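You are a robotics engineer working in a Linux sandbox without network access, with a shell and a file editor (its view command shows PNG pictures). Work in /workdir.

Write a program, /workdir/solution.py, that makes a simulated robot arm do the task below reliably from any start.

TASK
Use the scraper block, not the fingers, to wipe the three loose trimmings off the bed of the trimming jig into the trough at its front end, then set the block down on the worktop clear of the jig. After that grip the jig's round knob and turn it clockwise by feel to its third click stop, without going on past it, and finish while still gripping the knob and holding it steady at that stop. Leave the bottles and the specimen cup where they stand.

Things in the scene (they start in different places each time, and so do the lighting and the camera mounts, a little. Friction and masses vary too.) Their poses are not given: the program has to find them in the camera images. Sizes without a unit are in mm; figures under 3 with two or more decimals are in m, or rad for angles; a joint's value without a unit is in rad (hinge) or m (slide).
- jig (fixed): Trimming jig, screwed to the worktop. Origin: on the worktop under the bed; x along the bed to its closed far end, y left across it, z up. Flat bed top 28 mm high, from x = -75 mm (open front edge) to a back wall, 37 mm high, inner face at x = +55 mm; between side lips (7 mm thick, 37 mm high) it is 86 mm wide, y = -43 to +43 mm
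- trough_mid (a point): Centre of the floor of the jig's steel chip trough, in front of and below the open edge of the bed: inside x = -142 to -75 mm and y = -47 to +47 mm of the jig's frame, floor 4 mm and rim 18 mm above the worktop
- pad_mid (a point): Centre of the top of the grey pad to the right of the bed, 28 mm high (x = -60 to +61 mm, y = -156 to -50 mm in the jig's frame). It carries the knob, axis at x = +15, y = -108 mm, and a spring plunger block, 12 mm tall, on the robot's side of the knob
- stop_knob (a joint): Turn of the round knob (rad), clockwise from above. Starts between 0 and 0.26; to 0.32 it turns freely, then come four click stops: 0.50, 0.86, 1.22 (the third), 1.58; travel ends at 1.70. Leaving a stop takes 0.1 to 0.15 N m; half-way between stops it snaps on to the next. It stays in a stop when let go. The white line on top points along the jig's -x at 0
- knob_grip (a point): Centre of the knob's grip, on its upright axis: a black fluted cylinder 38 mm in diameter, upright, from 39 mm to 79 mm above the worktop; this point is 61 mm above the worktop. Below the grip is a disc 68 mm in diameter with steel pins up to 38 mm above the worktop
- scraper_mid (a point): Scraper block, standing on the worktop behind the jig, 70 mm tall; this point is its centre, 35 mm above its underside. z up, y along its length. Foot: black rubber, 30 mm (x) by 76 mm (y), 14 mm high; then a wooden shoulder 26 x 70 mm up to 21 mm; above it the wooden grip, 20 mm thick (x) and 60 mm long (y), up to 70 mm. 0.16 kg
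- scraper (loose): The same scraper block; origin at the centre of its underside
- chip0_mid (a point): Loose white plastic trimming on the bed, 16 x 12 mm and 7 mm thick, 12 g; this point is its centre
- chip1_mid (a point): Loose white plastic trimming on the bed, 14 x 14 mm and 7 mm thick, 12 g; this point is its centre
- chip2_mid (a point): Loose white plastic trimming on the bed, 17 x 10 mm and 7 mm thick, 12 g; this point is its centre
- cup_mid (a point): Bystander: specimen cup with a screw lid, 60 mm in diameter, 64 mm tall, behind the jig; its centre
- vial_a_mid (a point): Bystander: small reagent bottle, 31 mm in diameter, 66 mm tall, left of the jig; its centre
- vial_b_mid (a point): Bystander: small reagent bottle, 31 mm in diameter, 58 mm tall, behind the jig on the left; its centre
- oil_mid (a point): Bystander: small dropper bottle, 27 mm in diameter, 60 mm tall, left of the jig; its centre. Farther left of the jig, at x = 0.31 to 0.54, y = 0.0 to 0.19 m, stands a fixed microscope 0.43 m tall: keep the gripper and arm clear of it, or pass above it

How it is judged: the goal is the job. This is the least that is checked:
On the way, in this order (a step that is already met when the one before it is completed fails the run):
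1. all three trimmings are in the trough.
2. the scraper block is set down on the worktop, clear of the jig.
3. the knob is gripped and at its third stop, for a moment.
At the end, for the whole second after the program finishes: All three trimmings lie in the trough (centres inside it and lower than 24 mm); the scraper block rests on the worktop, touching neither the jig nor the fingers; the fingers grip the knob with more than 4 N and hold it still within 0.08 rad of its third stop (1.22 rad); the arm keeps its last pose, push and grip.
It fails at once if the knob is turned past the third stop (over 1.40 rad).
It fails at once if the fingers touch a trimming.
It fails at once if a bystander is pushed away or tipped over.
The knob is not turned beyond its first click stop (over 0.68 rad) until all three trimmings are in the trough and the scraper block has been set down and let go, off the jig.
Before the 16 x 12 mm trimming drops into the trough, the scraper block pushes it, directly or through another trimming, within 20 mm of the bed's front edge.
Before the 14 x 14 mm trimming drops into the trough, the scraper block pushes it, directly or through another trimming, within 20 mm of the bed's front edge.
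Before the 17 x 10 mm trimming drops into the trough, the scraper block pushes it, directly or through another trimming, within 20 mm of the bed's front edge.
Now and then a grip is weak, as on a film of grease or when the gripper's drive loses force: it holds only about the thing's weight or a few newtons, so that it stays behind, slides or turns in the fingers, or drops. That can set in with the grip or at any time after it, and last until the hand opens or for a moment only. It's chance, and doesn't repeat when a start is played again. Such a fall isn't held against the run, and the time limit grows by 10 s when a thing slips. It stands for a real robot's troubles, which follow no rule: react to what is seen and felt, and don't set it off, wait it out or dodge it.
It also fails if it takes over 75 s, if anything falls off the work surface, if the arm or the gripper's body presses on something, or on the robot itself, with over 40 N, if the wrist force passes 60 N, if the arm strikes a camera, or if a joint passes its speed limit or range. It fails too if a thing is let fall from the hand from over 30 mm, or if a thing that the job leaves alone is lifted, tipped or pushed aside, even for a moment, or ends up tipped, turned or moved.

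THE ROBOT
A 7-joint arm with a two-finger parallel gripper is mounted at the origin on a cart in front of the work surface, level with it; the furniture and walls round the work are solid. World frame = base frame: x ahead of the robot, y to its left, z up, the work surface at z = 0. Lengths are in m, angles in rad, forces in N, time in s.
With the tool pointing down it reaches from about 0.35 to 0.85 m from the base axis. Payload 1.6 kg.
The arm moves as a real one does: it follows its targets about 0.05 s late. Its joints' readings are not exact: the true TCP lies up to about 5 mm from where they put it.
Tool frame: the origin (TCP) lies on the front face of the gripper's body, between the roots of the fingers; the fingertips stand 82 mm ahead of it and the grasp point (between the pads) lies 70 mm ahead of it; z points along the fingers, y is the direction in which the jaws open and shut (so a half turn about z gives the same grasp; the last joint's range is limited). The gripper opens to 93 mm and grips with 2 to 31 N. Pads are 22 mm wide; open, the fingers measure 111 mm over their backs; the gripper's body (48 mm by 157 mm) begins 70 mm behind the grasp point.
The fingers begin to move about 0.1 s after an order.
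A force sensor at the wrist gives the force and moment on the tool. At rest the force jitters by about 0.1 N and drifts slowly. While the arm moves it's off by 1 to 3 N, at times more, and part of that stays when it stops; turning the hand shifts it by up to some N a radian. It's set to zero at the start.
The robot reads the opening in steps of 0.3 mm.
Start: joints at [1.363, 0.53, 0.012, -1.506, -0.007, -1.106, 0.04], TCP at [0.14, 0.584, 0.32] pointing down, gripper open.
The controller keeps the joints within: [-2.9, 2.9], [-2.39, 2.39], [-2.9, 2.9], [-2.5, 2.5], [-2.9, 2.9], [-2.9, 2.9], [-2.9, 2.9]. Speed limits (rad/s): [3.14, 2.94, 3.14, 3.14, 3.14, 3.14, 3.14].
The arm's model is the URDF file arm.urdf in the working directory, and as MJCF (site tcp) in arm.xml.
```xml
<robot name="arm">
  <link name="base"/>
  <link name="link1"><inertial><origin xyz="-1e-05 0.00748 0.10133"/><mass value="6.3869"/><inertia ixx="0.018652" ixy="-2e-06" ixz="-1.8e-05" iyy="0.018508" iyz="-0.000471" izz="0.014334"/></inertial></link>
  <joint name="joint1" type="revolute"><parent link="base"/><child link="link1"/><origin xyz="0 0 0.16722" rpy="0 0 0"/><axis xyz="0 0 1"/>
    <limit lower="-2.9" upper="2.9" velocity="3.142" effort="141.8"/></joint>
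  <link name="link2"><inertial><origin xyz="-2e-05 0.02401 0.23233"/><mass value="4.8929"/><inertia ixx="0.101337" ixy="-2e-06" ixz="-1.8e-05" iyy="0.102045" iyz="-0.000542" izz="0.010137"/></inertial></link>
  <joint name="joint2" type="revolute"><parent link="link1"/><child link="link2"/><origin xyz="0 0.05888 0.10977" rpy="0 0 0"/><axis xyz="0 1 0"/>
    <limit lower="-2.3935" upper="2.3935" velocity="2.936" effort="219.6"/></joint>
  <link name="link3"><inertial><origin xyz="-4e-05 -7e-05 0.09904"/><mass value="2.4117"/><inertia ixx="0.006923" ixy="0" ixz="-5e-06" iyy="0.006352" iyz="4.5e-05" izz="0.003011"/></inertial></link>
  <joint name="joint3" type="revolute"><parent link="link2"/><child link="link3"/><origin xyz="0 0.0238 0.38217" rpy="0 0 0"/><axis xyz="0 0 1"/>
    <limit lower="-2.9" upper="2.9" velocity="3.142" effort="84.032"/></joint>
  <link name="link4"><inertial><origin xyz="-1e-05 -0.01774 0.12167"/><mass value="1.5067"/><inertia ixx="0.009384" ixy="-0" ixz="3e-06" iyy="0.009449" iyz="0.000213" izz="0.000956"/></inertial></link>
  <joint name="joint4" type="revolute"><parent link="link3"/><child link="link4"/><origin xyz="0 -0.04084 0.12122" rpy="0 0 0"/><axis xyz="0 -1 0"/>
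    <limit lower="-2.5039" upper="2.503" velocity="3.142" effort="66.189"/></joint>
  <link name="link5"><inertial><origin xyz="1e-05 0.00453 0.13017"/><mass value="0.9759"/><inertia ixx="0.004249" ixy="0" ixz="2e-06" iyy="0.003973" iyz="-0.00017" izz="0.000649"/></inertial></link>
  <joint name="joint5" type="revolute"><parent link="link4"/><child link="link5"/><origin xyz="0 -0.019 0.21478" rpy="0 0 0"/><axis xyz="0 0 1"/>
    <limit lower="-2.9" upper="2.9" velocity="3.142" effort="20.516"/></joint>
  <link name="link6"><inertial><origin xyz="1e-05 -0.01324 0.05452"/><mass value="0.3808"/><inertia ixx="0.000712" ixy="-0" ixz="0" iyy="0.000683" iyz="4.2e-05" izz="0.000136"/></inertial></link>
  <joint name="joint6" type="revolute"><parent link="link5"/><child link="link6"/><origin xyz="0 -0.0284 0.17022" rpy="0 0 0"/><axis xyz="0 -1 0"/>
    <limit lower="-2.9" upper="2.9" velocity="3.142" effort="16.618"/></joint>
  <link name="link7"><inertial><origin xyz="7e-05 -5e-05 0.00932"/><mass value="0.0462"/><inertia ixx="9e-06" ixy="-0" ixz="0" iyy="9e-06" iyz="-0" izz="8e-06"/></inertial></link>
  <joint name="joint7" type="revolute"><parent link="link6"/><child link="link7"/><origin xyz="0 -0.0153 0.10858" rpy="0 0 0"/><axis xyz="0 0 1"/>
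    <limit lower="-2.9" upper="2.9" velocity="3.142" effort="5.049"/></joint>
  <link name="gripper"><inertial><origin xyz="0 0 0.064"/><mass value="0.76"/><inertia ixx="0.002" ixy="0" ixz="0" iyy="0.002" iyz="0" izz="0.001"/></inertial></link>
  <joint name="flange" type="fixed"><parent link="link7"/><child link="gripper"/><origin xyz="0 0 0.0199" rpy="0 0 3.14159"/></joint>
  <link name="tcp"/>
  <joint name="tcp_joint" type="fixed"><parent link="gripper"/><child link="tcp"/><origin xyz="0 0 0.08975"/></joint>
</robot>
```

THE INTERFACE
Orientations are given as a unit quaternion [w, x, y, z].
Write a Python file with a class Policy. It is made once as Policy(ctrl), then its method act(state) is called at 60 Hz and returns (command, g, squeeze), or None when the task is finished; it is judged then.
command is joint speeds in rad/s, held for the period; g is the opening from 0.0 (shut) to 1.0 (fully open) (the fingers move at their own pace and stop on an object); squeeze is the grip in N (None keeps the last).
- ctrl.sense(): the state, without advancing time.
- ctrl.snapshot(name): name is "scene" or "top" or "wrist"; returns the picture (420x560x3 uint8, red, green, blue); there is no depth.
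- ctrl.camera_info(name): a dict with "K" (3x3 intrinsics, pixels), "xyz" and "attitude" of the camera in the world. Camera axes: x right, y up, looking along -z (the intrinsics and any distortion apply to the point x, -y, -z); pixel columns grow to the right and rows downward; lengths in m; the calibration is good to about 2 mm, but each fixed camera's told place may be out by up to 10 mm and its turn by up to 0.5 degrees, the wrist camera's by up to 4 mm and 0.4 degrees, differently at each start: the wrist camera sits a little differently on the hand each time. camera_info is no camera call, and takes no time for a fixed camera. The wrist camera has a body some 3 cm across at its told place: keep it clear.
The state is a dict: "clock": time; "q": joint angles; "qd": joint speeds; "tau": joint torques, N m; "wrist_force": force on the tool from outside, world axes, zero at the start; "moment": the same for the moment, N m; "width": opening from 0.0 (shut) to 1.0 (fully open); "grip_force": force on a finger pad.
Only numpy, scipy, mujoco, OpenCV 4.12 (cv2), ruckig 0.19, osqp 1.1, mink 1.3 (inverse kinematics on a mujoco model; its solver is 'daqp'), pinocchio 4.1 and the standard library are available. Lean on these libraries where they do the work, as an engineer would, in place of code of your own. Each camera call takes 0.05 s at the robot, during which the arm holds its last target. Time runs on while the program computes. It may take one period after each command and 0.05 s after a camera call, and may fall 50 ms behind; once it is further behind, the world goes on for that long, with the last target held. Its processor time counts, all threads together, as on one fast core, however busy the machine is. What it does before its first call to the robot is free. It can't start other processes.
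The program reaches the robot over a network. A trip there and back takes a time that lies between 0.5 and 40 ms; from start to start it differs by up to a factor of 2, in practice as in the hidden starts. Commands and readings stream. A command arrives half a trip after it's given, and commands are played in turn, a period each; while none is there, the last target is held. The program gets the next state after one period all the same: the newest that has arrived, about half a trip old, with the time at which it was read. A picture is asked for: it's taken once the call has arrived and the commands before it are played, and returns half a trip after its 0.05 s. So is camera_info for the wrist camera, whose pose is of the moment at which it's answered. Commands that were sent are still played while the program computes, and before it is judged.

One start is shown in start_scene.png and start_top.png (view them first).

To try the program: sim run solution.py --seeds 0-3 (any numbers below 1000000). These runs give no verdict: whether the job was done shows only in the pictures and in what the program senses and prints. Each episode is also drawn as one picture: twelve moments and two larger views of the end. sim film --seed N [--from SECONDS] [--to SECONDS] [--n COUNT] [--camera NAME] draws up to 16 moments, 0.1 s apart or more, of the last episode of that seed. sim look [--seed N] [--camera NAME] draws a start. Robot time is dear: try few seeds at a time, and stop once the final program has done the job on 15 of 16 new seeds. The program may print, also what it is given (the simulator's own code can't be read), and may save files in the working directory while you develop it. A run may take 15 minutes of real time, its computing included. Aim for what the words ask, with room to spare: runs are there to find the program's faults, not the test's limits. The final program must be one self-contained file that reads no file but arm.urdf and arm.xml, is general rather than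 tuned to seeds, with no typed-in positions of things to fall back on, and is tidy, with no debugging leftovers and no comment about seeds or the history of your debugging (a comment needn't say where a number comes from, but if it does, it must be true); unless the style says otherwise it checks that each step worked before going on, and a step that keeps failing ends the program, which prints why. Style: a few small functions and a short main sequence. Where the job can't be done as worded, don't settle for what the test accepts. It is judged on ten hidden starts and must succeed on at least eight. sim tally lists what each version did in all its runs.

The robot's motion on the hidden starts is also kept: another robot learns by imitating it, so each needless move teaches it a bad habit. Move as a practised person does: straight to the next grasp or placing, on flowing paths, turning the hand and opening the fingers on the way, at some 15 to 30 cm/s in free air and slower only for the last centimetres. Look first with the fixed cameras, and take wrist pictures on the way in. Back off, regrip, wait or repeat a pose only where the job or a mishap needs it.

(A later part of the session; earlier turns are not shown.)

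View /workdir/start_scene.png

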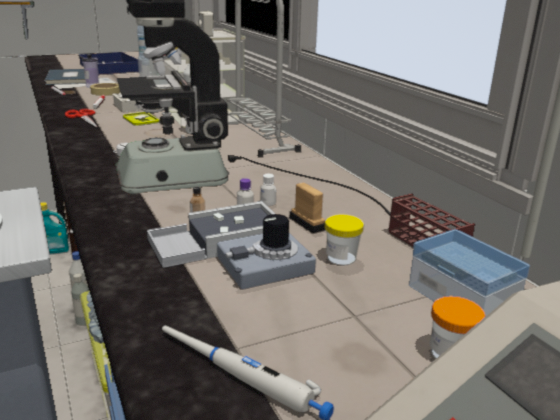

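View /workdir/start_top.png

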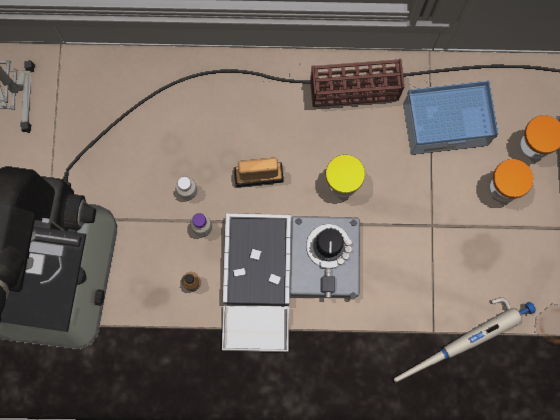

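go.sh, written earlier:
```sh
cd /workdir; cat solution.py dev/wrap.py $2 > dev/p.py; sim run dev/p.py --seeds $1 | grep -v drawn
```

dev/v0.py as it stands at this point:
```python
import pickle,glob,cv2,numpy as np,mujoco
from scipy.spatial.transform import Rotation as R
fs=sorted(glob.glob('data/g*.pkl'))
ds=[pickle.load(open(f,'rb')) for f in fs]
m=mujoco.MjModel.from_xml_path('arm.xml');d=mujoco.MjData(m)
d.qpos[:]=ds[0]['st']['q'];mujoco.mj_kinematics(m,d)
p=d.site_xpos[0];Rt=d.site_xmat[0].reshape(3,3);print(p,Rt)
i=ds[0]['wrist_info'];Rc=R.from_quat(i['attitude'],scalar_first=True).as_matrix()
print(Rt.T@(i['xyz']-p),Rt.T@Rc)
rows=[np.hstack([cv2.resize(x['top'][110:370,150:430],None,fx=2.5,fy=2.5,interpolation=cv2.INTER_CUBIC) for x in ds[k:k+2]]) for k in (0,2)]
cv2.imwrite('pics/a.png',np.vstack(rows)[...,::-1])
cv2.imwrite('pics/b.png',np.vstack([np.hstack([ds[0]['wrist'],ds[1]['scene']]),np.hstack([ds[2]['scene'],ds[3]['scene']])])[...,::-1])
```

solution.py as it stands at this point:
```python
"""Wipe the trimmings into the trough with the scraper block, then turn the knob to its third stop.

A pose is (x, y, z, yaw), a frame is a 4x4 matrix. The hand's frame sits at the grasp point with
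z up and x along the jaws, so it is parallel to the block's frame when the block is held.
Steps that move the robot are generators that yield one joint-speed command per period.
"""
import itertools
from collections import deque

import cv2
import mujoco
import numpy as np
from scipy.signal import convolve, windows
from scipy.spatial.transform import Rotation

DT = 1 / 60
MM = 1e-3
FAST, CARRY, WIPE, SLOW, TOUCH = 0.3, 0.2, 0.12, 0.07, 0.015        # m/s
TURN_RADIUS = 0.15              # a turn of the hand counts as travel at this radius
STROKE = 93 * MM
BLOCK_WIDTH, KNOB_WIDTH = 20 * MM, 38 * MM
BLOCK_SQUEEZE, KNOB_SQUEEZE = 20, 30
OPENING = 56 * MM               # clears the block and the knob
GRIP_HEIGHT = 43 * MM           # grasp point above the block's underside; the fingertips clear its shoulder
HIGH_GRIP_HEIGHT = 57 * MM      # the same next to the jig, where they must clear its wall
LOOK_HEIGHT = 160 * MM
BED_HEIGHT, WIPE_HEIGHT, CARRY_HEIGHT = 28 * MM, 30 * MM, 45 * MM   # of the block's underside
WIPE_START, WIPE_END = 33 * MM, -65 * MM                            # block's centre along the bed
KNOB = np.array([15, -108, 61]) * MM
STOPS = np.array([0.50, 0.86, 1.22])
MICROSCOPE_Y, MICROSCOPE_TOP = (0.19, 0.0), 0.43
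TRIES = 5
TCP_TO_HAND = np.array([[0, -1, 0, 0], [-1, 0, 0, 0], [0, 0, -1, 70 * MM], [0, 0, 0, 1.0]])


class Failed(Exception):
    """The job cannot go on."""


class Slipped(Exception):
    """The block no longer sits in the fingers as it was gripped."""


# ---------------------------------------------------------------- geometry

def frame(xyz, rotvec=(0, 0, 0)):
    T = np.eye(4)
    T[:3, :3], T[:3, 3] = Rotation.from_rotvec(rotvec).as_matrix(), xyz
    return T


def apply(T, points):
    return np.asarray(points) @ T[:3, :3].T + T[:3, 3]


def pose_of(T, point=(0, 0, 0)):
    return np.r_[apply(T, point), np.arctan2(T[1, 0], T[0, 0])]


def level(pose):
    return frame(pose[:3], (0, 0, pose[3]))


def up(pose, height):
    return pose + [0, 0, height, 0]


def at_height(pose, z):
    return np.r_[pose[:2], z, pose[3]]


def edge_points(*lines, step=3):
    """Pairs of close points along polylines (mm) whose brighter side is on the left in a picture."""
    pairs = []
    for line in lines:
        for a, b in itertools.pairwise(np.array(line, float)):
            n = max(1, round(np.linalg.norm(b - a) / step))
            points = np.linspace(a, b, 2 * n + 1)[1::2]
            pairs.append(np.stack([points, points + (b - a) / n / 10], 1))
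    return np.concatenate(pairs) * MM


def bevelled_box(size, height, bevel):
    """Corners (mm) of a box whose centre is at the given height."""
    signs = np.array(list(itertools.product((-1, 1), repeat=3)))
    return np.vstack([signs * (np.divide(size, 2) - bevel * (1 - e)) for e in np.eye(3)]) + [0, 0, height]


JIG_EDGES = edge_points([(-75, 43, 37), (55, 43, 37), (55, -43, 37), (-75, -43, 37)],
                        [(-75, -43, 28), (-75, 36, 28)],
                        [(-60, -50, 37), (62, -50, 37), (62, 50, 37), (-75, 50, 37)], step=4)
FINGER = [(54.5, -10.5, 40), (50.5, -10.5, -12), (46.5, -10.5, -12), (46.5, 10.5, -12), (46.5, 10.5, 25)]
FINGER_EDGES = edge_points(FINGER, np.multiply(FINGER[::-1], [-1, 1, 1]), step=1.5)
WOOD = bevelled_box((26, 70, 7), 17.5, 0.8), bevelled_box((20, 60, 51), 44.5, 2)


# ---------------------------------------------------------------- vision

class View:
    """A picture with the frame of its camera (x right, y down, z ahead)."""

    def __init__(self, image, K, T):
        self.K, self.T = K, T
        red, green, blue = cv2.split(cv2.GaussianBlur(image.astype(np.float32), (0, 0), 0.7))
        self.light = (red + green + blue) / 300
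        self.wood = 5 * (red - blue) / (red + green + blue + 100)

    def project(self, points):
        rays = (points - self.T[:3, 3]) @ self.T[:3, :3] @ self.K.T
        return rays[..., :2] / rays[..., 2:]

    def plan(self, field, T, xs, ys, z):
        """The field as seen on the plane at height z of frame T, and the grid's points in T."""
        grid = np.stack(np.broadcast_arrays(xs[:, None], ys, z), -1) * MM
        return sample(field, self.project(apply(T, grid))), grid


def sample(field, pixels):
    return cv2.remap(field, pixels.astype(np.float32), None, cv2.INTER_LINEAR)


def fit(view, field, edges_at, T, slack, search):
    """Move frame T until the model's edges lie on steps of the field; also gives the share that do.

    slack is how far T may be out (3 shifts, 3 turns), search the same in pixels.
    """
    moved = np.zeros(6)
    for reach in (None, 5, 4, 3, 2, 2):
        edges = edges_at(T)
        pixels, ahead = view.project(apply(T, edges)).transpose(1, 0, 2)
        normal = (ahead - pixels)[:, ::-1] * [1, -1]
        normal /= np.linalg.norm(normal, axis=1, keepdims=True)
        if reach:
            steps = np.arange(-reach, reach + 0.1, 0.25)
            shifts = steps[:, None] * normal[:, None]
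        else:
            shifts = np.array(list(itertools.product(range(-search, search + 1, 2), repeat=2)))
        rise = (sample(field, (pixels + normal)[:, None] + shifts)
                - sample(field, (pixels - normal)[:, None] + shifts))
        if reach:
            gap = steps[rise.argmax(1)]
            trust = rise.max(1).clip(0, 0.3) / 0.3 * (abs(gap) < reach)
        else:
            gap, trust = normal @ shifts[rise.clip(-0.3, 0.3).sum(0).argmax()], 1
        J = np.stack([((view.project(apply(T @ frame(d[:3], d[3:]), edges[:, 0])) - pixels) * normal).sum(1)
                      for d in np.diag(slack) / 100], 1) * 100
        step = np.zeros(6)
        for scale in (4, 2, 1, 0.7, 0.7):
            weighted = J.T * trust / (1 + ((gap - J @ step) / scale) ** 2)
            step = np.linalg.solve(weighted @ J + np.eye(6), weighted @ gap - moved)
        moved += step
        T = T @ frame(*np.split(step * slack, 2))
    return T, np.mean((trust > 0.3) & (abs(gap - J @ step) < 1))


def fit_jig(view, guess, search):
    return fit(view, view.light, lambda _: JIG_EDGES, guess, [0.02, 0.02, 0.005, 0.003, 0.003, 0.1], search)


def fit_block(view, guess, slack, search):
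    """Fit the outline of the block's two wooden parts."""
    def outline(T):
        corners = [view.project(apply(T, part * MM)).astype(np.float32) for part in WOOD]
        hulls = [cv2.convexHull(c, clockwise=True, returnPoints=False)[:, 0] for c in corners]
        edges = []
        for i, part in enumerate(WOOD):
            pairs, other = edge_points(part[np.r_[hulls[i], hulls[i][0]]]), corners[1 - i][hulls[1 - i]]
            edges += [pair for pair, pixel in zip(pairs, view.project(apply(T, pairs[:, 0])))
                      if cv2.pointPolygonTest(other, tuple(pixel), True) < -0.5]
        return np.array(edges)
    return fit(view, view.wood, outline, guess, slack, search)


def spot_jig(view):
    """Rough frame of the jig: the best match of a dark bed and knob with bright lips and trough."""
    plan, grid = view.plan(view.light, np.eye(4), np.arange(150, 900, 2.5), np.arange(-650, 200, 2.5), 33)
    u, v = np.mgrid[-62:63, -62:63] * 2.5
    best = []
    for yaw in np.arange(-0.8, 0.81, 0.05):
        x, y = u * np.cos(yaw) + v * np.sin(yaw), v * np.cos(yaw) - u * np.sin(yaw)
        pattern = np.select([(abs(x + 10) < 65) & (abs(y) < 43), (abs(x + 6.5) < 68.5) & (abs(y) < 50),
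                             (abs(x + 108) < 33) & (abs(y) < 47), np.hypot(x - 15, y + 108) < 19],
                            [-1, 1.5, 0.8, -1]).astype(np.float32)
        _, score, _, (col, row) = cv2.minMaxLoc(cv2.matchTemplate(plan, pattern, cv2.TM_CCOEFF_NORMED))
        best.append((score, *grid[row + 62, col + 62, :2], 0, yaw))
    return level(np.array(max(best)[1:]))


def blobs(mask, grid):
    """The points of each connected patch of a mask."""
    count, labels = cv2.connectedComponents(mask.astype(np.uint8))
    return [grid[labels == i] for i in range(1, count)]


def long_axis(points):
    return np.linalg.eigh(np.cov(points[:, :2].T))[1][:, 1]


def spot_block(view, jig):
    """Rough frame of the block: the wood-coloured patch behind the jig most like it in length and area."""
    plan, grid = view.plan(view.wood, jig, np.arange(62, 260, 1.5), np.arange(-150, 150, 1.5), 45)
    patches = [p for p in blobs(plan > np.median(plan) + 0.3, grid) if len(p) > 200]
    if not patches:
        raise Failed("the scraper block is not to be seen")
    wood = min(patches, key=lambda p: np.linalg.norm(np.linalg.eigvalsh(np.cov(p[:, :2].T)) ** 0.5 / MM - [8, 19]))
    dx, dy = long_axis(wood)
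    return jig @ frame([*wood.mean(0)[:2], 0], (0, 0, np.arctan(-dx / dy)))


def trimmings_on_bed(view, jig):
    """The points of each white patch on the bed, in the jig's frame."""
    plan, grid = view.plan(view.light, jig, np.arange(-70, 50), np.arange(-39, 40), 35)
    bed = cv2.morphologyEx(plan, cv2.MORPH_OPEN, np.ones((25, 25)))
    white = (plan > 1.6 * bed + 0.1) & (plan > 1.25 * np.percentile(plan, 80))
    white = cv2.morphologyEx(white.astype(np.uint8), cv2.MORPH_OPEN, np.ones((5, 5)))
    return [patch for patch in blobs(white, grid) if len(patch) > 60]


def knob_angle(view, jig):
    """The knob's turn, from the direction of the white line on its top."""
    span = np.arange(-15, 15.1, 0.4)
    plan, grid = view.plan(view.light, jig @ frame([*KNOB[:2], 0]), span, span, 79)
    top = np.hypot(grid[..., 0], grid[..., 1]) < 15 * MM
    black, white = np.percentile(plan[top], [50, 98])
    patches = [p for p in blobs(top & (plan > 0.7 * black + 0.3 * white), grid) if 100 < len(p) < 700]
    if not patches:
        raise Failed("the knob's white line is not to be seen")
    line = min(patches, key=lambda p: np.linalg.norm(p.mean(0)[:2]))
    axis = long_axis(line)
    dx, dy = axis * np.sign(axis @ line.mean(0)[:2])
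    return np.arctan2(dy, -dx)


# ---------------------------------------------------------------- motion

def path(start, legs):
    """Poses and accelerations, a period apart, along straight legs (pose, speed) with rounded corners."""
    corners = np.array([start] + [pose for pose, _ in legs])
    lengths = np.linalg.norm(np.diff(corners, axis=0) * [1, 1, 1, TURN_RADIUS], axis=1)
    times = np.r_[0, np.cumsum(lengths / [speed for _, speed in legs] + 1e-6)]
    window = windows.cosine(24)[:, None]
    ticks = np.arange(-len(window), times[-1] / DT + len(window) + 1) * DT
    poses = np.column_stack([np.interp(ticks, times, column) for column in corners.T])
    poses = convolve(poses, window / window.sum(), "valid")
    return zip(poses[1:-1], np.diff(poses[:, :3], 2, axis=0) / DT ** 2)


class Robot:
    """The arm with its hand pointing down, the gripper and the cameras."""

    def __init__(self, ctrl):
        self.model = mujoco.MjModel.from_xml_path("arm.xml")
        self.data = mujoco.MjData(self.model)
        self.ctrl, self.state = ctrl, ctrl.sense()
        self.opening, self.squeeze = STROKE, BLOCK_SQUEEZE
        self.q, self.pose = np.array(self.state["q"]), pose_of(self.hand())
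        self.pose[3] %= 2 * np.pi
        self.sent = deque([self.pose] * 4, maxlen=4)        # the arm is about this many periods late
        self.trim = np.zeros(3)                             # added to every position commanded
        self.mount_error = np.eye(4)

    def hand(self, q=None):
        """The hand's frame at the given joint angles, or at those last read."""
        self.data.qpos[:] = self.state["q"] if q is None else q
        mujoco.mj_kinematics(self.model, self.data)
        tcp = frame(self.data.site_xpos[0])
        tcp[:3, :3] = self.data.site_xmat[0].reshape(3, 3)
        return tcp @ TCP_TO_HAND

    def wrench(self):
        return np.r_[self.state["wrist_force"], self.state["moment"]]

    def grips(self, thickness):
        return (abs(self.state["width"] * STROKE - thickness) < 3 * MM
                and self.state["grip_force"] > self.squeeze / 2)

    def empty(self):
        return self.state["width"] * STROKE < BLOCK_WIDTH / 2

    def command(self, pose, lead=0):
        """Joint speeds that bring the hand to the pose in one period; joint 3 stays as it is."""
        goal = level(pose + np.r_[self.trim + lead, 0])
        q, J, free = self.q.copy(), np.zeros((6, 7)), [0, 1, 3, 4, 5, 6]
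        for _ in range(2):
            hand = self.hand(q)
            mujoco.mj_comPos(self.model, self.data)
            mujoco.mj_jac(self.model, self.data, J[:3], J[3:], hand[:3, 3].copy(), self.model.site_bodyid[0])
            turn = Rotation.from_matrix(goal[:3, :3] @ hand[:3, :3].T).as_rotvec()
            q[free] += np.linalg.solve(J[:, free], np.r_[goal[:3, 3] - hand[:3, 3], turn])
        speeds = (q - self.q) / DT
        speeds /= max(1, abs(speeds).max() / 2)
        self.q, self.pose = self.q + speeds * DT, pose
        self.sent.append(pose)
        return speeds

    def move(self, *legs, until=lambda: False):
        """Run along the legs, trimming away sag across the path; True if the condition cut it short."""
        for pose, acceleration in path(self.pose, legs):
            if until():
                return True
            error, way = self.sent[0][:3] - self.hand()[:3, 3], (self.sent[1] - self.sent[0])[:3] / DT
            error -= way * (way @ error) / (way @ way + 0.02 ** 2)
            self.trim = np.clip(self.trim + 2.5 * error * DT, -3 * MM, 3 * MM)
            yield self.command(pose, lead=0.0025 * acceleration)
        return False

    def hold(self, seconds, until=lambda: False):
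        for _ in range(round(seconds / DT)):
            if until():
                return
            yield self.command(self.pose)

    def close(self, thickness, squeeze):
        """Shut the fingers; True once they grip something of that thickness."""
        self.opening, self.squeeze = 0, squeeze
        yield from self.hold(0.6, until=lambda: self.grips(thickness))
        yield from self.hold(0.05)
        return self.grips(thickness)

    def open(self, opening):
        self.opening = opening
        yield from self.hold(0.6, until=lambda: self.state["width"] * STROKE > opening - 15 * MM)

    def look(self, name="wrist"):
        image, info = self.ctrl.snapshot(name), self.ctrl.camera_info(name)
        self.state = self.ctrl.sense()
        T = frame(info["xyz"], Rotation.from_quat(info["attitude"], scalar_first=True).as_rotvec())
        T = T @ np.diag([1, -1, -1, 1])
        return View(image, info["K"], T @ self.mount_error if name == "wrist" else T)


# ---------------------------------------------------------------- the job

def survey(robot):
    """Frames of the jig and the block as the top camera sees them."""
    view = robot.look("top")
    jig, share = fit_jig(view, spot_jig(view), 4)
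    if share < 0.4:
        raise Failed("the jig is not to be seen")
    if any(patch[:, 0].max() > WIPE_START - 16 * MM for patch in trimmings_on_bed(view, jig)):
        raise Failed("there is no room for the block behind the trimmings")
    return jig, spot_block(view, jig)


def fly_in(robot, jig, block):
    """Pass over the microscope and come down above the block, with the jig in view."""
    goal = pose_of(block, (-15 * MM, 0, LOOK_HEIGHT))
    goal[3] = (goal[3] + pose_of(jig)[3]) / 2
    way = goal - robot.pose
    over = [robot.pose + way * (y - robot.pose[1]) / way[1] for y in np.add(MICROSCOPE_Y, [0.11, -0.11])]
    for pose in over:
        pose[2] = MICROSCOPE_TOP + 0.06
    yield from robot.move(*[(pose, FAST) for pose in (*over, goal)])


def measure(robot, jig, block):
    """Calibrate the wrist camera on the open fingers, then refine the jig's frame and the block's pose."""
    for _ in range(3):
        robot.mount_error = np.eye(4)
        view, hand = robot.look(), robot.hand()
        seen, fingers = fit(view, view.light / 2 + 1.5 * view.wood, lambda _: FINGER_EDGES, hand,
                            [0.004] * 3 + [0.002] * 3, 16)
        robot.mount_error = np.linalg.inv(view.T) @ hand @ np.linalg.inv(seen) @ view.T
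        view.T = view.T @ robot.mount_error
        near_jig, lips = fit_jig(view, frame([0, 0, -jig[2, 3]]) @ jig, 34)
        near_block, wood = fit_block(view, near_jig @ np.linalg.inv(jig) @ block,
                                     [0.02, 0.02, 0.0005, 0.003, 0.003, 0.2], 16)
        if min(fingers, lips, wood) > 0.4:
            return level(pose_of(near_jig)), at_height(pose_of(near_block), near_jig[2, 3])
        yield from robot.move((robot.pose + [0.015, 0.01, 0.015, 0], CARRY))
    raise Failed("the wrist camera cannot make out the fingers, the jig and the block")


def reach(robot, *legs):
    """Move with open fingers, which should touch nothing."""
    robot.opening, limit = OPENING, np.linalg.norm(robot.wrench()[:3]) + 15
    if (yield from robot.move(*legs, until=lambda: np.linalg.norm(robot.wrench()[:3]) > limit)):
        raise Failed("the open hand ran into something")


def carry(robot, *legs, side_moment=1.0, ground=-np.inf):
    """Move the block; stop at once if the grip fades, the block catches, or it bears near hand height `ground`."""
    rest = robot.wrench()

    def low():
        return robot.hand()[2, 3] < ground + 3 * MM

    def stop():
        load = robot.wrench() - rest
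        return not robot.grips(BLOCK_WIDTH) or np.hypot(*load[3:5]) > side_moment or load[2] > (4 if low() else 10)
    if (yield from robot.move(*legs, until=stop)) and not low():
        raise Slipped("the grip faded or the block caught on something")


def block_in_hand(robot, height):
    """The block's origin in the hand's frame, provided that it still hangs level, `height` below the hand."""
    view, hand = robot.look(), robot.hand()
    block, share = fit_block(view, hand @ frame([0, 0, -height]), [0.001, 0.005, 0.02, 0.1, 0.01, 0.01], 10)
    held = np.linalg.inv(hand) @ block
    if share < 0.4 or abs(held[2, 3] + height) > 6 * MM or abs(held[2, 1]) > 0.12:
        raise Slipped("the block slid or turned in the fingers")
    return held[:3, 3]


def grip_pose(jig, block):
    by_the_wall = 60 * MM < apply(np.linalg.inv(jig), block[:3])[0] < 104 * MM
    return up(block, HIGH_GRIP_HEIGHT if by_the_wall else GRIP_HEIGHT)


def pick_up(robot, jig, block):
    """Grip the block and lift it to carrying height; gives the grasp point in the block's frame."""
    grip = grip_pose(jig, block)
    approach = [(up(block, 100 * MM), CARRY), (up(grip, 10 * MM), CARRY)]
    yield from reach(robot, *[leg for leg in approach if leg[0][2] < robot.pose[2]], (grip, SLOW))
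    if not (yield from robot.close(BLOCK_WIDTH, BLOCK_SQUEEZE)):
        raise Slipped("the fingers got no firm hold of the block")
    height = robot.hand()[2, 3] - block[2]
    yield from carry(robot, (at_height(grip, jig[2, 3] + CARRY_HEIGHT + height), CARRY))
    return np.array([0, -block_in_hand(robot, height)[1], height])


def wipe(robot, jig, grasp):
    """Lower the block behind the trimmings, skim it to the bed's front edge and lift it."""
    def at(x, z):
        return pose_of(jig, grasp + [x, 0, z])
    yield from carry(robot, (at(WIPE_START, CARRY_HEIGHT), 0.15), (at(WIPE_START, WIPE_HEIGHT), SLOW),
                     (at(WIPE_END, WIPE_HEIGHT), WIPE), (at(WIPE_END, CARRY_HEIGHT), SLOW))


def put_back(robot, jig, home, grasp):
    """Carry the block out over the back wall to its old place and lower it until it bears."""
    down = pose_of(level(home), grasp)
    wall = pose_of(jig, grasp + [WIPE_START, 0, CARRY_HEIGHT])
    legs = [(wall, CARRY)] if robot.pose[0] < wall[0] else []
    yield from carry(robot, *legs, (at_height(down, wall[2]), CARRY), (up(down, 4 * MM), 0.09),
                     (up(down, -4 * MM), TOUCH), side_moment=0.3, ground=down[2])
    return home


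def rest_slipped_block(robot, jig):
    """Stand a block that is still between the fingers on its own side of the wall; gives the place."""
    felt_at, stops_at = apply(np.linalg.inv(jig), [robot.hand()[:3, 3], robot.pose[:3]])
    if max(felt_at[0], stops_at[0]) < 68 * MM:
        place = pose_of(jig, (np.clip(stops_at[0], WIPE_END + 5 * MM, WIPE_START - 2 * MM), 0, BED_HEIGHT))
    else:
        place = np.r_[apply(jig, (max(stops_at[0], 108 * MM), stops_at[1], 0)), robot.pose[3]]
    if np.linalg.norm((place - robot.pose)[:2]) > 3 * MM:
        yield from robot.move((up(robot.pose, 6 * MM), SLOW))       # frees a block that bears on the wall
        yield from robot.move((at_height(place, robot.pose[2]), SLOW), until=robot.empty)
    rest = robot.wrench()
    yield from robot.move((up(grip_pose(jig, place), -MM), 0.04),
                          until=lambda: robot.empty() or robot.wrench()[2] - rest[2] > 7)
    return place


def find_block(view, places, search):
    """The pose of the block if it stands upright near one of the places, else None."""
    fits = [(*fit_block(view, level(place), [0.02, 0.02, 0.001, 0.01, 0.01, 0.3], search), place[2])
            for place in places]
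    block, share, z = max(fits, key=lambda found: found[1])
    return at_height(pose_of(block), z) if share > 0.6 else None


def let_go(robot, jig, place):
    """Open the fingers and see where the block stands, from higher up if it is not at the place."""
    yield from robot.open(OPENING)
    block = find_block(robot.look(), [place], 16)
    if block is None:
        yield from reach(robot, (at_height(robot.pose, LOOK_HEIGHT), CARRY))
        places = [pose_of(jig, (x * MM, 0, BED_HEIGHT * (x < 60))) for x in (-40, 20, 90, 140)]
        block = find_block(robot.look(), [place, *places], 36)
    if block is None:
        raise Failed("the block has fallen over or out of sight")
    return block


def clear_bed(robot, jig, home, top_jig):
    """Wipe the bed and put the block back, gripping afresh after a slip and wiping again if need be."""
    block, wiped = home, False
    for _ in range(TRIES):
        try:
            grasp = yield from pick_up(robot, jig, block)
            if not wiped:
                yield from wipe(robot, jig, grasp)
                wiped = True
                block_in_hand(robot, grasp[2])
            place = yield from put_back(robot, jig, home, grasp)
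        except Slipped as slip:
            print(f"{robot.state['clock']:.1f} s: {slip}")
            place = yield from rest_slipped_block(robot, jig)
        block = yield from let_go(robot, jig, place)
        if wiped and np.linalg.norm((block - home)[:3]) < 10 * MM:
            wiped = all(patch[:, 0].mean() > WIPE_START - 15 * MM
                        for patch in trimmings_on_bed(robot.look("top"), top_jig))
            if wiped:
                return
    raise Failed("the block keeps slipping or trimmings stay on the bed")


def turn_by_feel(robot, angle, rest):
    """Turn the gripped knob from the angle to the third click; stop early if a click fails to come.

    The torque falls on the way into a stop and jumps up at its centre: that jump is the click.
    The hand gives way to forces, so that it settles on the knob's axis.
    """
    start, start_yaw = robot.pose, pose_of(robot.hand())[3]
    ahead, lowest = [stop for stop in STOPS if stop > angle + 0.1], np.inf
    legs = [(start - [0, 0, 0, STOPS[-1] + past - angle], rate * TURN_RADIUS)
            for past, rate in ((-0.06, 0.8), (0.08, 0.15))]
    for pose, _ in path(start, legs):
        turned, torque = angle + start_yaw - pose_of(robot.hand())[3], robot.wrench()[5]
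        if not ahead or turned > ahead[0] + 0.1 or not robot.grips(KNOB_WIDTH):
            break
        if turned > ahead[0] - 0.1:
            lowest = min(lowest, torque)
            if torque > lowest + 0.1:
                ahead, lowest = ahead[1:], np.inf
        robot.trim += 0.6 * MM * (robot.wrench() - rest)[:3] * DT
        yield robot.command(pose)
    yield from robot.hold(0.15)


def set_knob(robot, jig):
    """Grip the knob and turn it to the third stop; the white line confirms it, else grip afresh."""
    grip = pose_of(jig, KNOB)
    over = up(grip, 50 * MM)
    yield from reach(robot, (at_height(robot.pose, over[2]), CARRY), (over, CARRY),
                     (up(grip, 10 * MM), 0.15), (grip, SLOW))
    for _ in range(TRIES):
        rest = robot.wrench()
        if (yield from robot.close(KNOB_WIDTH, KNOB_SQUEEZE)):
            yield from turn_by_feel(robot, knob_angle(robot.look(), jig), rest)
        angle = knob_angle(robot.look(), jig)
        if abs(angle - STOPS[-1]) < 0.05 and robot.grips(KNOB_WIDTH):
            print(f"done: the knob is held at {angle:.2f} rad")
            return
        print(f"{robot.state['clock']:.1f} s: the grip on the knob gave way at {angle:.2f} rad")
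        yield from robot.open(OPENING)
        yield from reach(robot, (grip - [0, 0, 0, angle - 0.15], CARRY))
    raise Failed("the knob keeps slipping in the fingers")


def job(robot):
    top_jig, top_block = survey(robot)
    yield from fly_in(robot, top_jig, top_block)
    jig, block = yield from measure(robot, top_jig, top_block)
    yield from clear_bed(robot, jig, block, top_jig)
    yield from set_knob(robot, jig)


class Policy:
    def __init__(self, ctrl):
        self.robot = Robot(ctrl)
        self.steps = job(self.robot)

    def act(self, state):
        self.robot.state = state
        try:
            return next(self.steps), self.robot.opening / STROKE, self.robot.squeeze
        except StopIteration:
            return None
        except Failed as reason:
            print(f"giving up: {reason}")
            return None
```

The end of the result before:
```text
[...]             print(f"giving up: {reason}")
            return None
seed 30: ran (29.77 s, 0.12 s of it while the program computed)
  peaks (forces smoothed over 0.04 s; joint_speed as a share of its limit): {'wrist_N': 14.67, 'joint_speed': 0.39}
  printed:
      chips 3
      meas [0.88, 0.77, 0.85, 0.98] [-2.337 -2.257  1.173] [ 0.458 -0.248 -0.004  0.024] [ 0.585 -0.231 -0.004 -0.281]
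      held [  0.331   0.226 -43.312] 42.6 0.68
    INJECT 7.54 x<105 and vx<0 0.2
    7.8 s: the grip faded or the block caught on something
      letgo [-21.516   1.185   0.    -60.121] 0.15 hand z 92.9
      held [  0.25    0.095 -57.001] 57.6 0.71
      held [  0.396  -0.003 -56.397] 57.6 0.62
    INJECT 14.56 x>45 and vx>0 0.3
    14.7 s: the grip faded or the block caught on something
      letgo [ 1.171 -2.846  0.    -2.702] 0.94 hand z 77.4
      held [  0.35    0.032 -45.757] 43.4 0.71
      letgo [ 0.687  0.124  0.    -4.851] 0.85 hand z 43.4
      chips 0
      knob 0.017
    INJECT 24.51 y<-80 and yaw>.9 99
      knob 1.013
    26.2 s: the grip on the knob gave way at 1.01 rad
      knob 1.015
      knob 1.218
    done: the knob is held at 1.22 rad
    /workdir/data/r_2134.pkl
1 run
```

```bash
cd /workdir; python3 - <<'E'
s=open('solution.py').read()
a=s.index('def fit(');b=s.index('def fit_jig')
s=s[:a]+s[a:b].replace('reach','span')+s[b:]
s=s.replace('''    dx, dy = axis * np.sign(axis @ line.mean(0)[:2])
    return np.arctan2(dy, -dx)
''','''    dx, dy = axis * np.sign(axis @ line.mean(0)[:2])
    angle = np.arctan2(dy, -dx)
    if not -0.1 < angle < 1.4:
        raise Failed(f"the knob's line reads {angle:.2f} rad, from where it is not safe to turn")
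    return angle
''')
s=s.replace('''JIG_EDGES = ''','''# What the cameras look for, in mm: the jig's lips and front edge, the open fingers, the block's wood.
JIG_EDGES = ''',1)
s=s.replace("most like it in length and area","most like it in length and width")
s=s.replace('''    def open(self, opening):
        self.opening = opening
        yield from self.hold(0.6, until=lambda: self.state["width"] * STROKE > opening - 15 * MM)''','''    def open(self):
        self.opening = OPENING
        yield from self.hold(0.6, until=lambda: self.state["width"] * STROKE > OPENING - 12 * MM)''').replace("robot.open(OPENING)","robot.open()")
s=s.replace('''        """Run along the legs, trimming away sag across the path; True if the condition cut it short."""''','''        """Run along the legs, making up for the arm's sag and inertia; True if the condition cut it short."""''')
s=s.replace('''        self.K, self.T = K, T
        red,''','''        self.K, self.T = K, T
        red,''').replace('''    """A picture with the frame of its camera (x right, y down, z ahead)."""''','''    """A picture as two fields, brightness and wood colour, with its camera's frame (x right, y down, z ahead)."""''')
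open('solution.py','w').write(s)
E
awk 'length>120' solution.py; sim run solution.py --seeds 100-107
```

```text
seed 100: ran (17.96 s, 0.07 s of it while the program computed)
  peaks (forces smoothed over 0.04 s; joint_speed as a share of its limit): {'wrist_N': 11.53, 'joint_speed': 0.26}
  printed:
    done: the knob is held at 1.22 rad
seed 101: ran (17.67 s, 0.07 s of it while the program computed)
  peaks (forces smoothed over 0.04 s; joint_speed as a share of its limit): {'wrist_N': 12.62, 'joint_speed': 0.26}
  printed:
    done: the knob is held at 1.22 rad
seed 102: ran (17.62 s, 0.08 s of it while the program computed)
  peaks (forces smoothed over 0.04 s; joint_speed as a share of its limit): {'wrist_N': 13.87, 'joint_speed': 0.26}
  printed:
    done: the knob is held at 1.23 rad
seed 103: ran (20.51 s, 0.07 s of it while the program computed)
  peaks (forces smoothed over 0.04 s; joint_speed as a share of its limit): {'wrist_N': 30.94, 'joint_speed': 0.26}
  printed:
    8.3 s: the grip faded or the block caught on something
    done: the knob is held at 1.22 rad
seed 104: ran (17.69 s, 0.07 s of it while the program computed)
  peaks (forces smoothed over 0.04 s; joint_speed as a share of its limit): {'wrist_N': 12.91, 'joint_speed': 0.26}
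  printed:
    done: the knob is held at 1.23 rad
seed 105: ran (17.66 s, 0.07 s of it while the program computed)
  peaks (forces smoothed over 0.04 s; joint_speed as a share of its limit): {'wrist_N': 12.87, 'joint_speed': 0.26}
  printed:
    done: the knob is held at 1.22 rad
seed 106: ran (17.74 s, 0.07 s of it while the program computed)
  peaks (forces smoothed over 0.04 s; joint_speed as a share of its limit): {'wrist_N': 11.33, 'joint_speed': 0.26}
  printed:
    done: the knob is held at 1.23 rad
seed 107: ran (17.62 s, 0.07 s of it while the program computed)
  peaks (forces smoothed over 0.04 s; joint_speed as a share of its limit): {'wrist_N': 6.29, 'joint_speed': 0.26}
  printed:
    done: the knob is held at 1.22 rad
seed 100 drawn, picture: /workdir/pics/film_27_100.png
seed 101 drawn, picture: /workdir/pics/film_27_101.png
seed 102 drawn, picture: /workdir/pics/film_27_102.png
seed 103 drawn, picture: /workdir/pics/film_27_103.png
seed 104 drawn, picture: /workdir/pics/film_27_104.png
seed 105 drawn, picture: /workdir/pics/film_27_105.png
seed 106 drawn, picture: /workdir/pics/film_27_106.png
seed 107 drawn, picture: /workdir/pics/film_27_107.png
8 run
```

```bash
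cd /workdir; sim film --seed 103 --from 7.6 --to 11 --n 16 --camera wrist; cat > dev/ends.py <<'E'
import cv2,sys,numpy as np
ims=[cv2.imread(f)[675:] for f in sys.argv[1:]]
ims=[np.hstack([i[:, 100:600],i[100:350,750:1050].repeat(2,0).repeat(2,1)[:i.shape[0],:450]]) for i in ims]
cv2.imwrite('pics/a.png',np.vstack([np.hstack(ims[k:k+2]) for k in range(0,len(ims),2)]))
E
python3 dev/ends.py pics/film_27_10?.png
```

View /workdir/pics/a.png

View /workdir/pics/part_4_103.png

```text
picture: /workdir/pics/part_4_103.png
```

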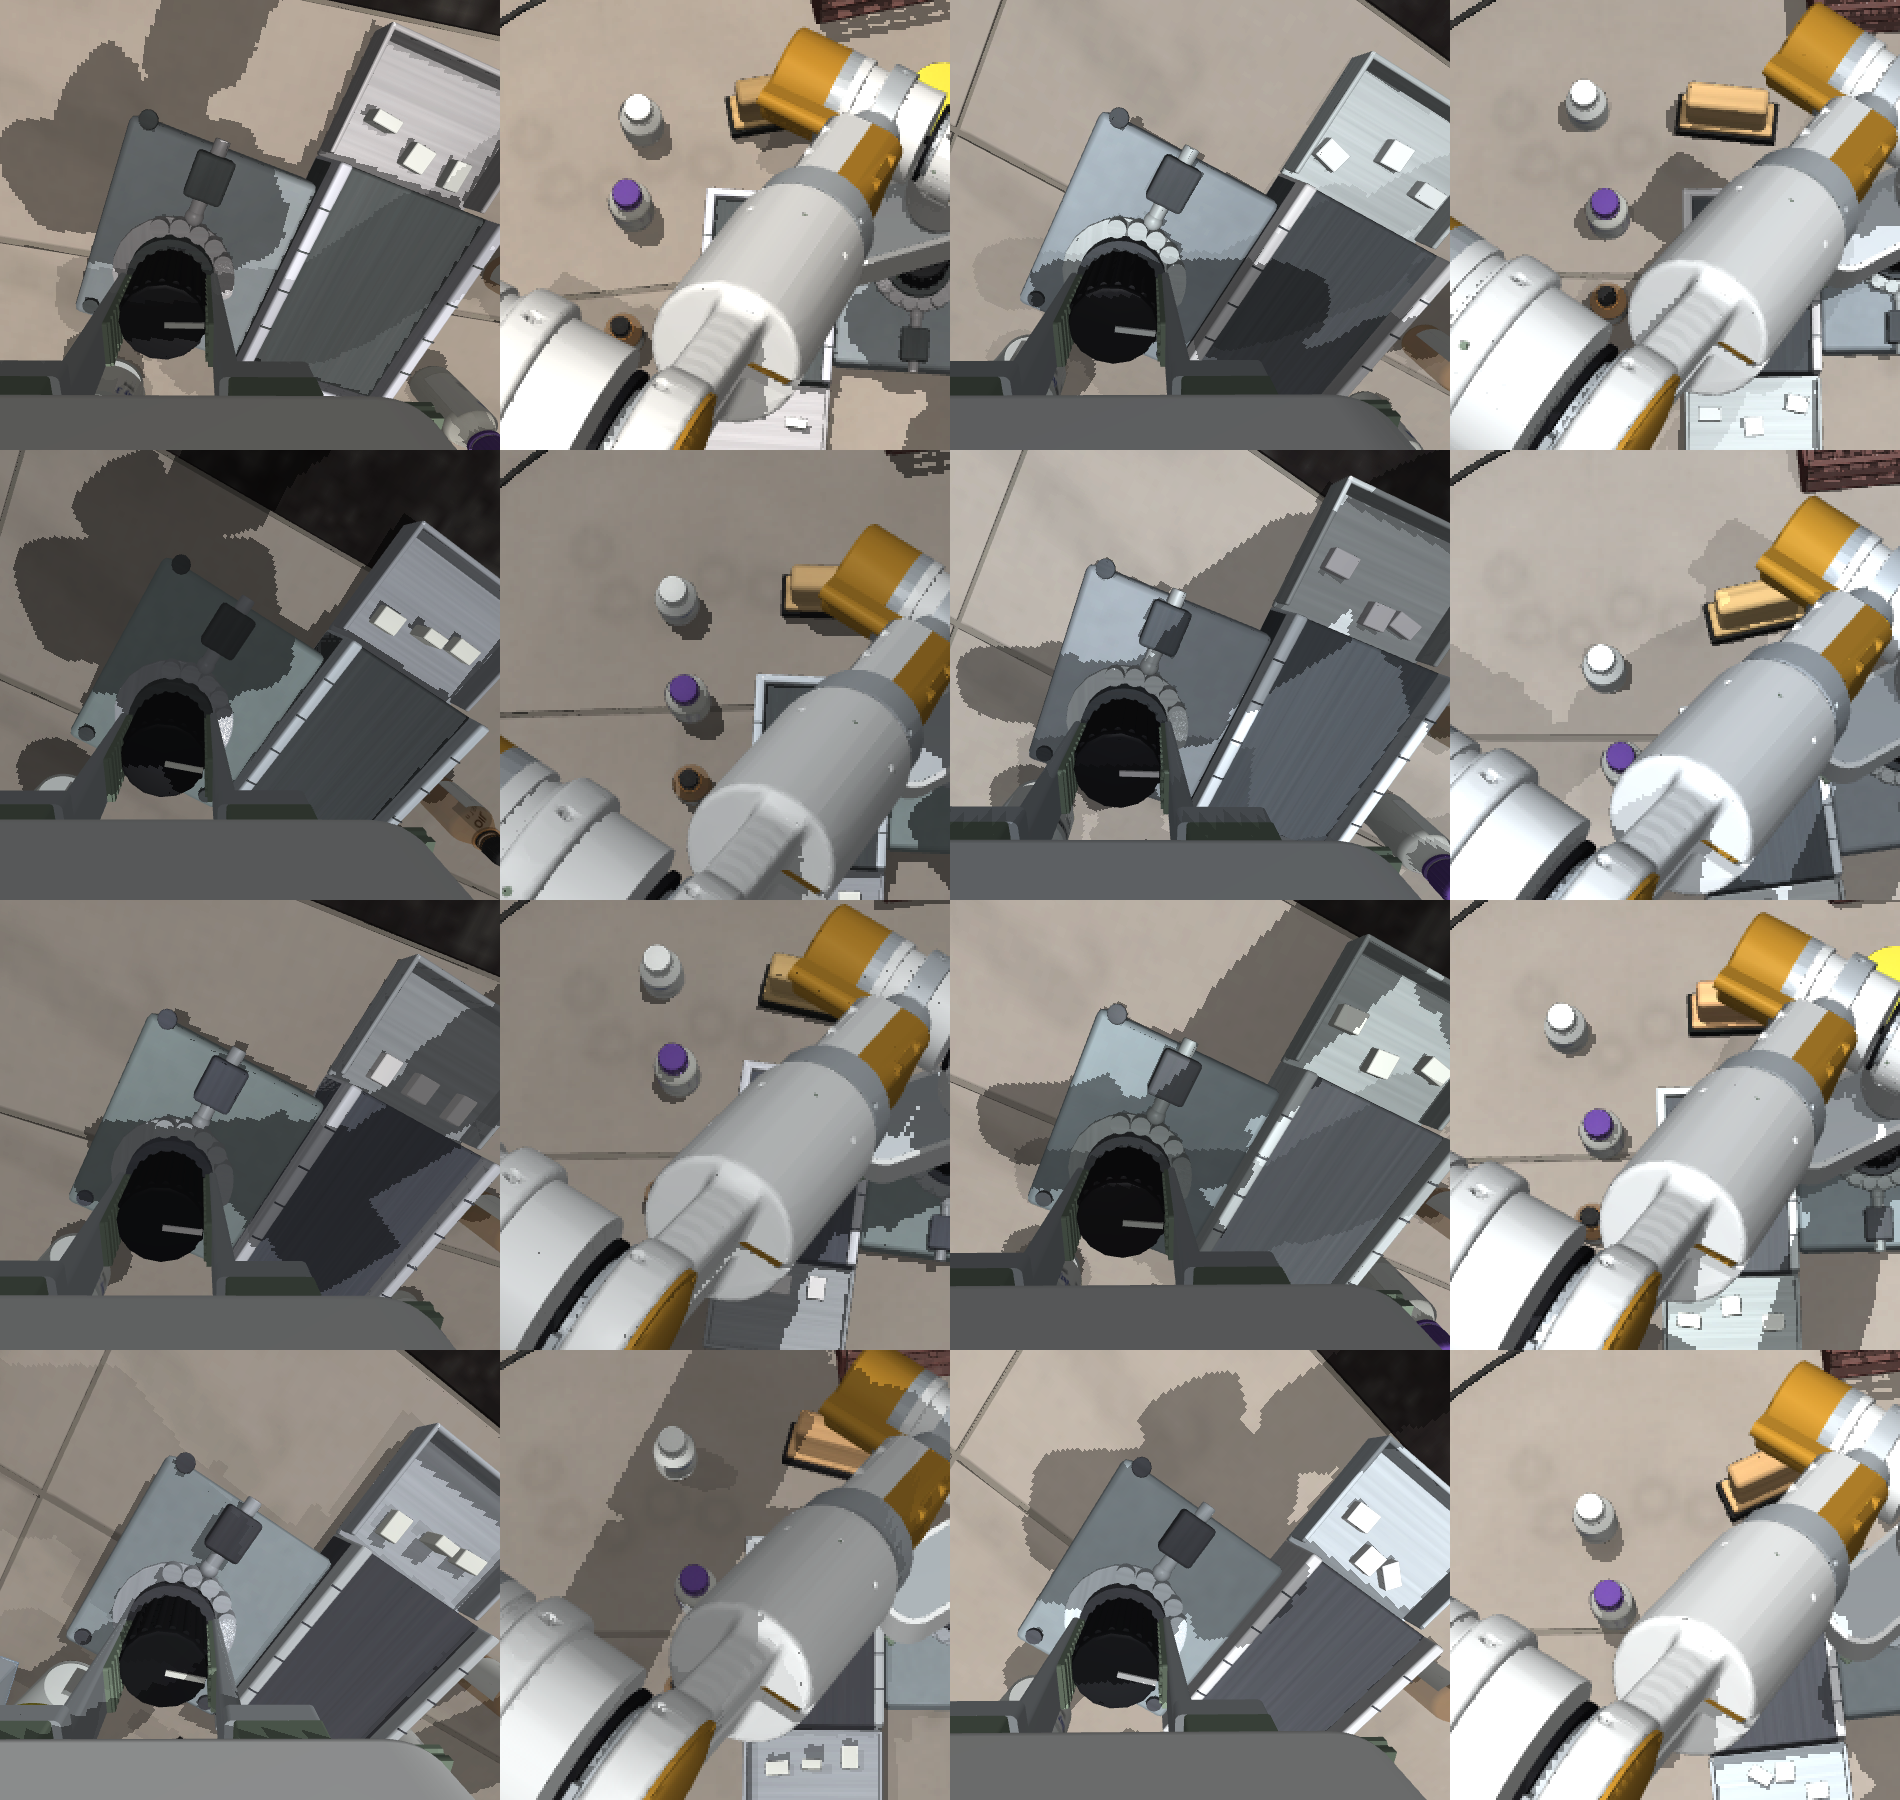

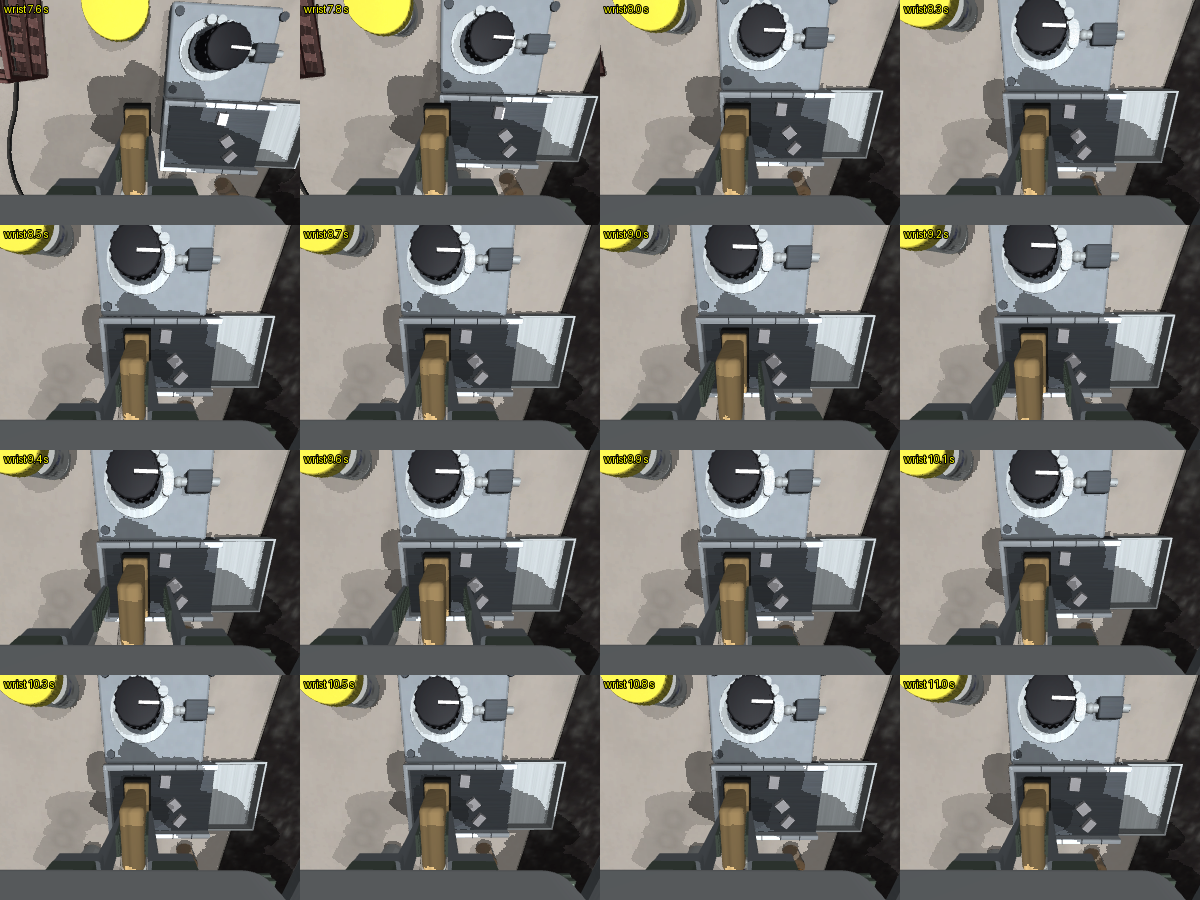

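```bash
cd /workdir; sh dev/go.sh 103; sh dev/go.sh 106
```

```text
seed 103: ran (17.73 s, 0.06 s of it while the program computed)
  peaks (forces smoothed over 0.04 s; joint_speed as a share of its limit): {'wrist_N': 12.97, 'joint_speed': 0.26}
  printed:
      chips 3
      meas [0.89, 0.75, 0.77, 0.95] [-3.798 -1.837  1.767] [ 0.461 -0.26  -0.002  0.129] [ 0.59  -0.259 -0.002  0.212]
      held [  0.122   1.943 -46.997] 42.8 0.71
      held [  0.276   1.889 -47.178] 42.8 0.69
      letgo [ 0.395 -0.697  0.    -6.342] 0.84 hand z 42.8
      chips 0
      knob 0.035
      knob 1.219
    done: the knob is held at 1.22 rad
    /workdir/data/r_2353.pkl
1 run
seed 106: ran (20.02 s, 0.06 s of it while the program computed)
  peaks (forces smoothed over 0.04 s; joint_speed as a share of its limit): {'wrist_N': 19.74, 'joint_speed': 0.26}
  printed:
      chips 3
      meas [0.87, 0.78, 0.82, 0.95] [-2.622 -0.268  4.107] [ 0.503 -0.272 -0.002 -0.031] [ 0.632 -0.291 -0.002 -0.275]
      held [  0.388   0.618 -46.837] 42.7 0.7
    8.4 s: the grip faded or the block caught on something
      letgo [ 2.866  0.153  0.    -7.778] 0.97 hand z 45.9
      held [  0.277  -0.269 -44.811] 42.9 0.73
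      held [  0.324  -0.246 -44.767] 42.9 0.75
      letgo [ 0.508  0.533  0.    -4.129] 0.96 hand z 43.2
      chips 0
      knob 0.228
      knob 1.232
    done: the knob is held at 1.23 rad
    /workdir/data/r_2375.pkl
1 run
```

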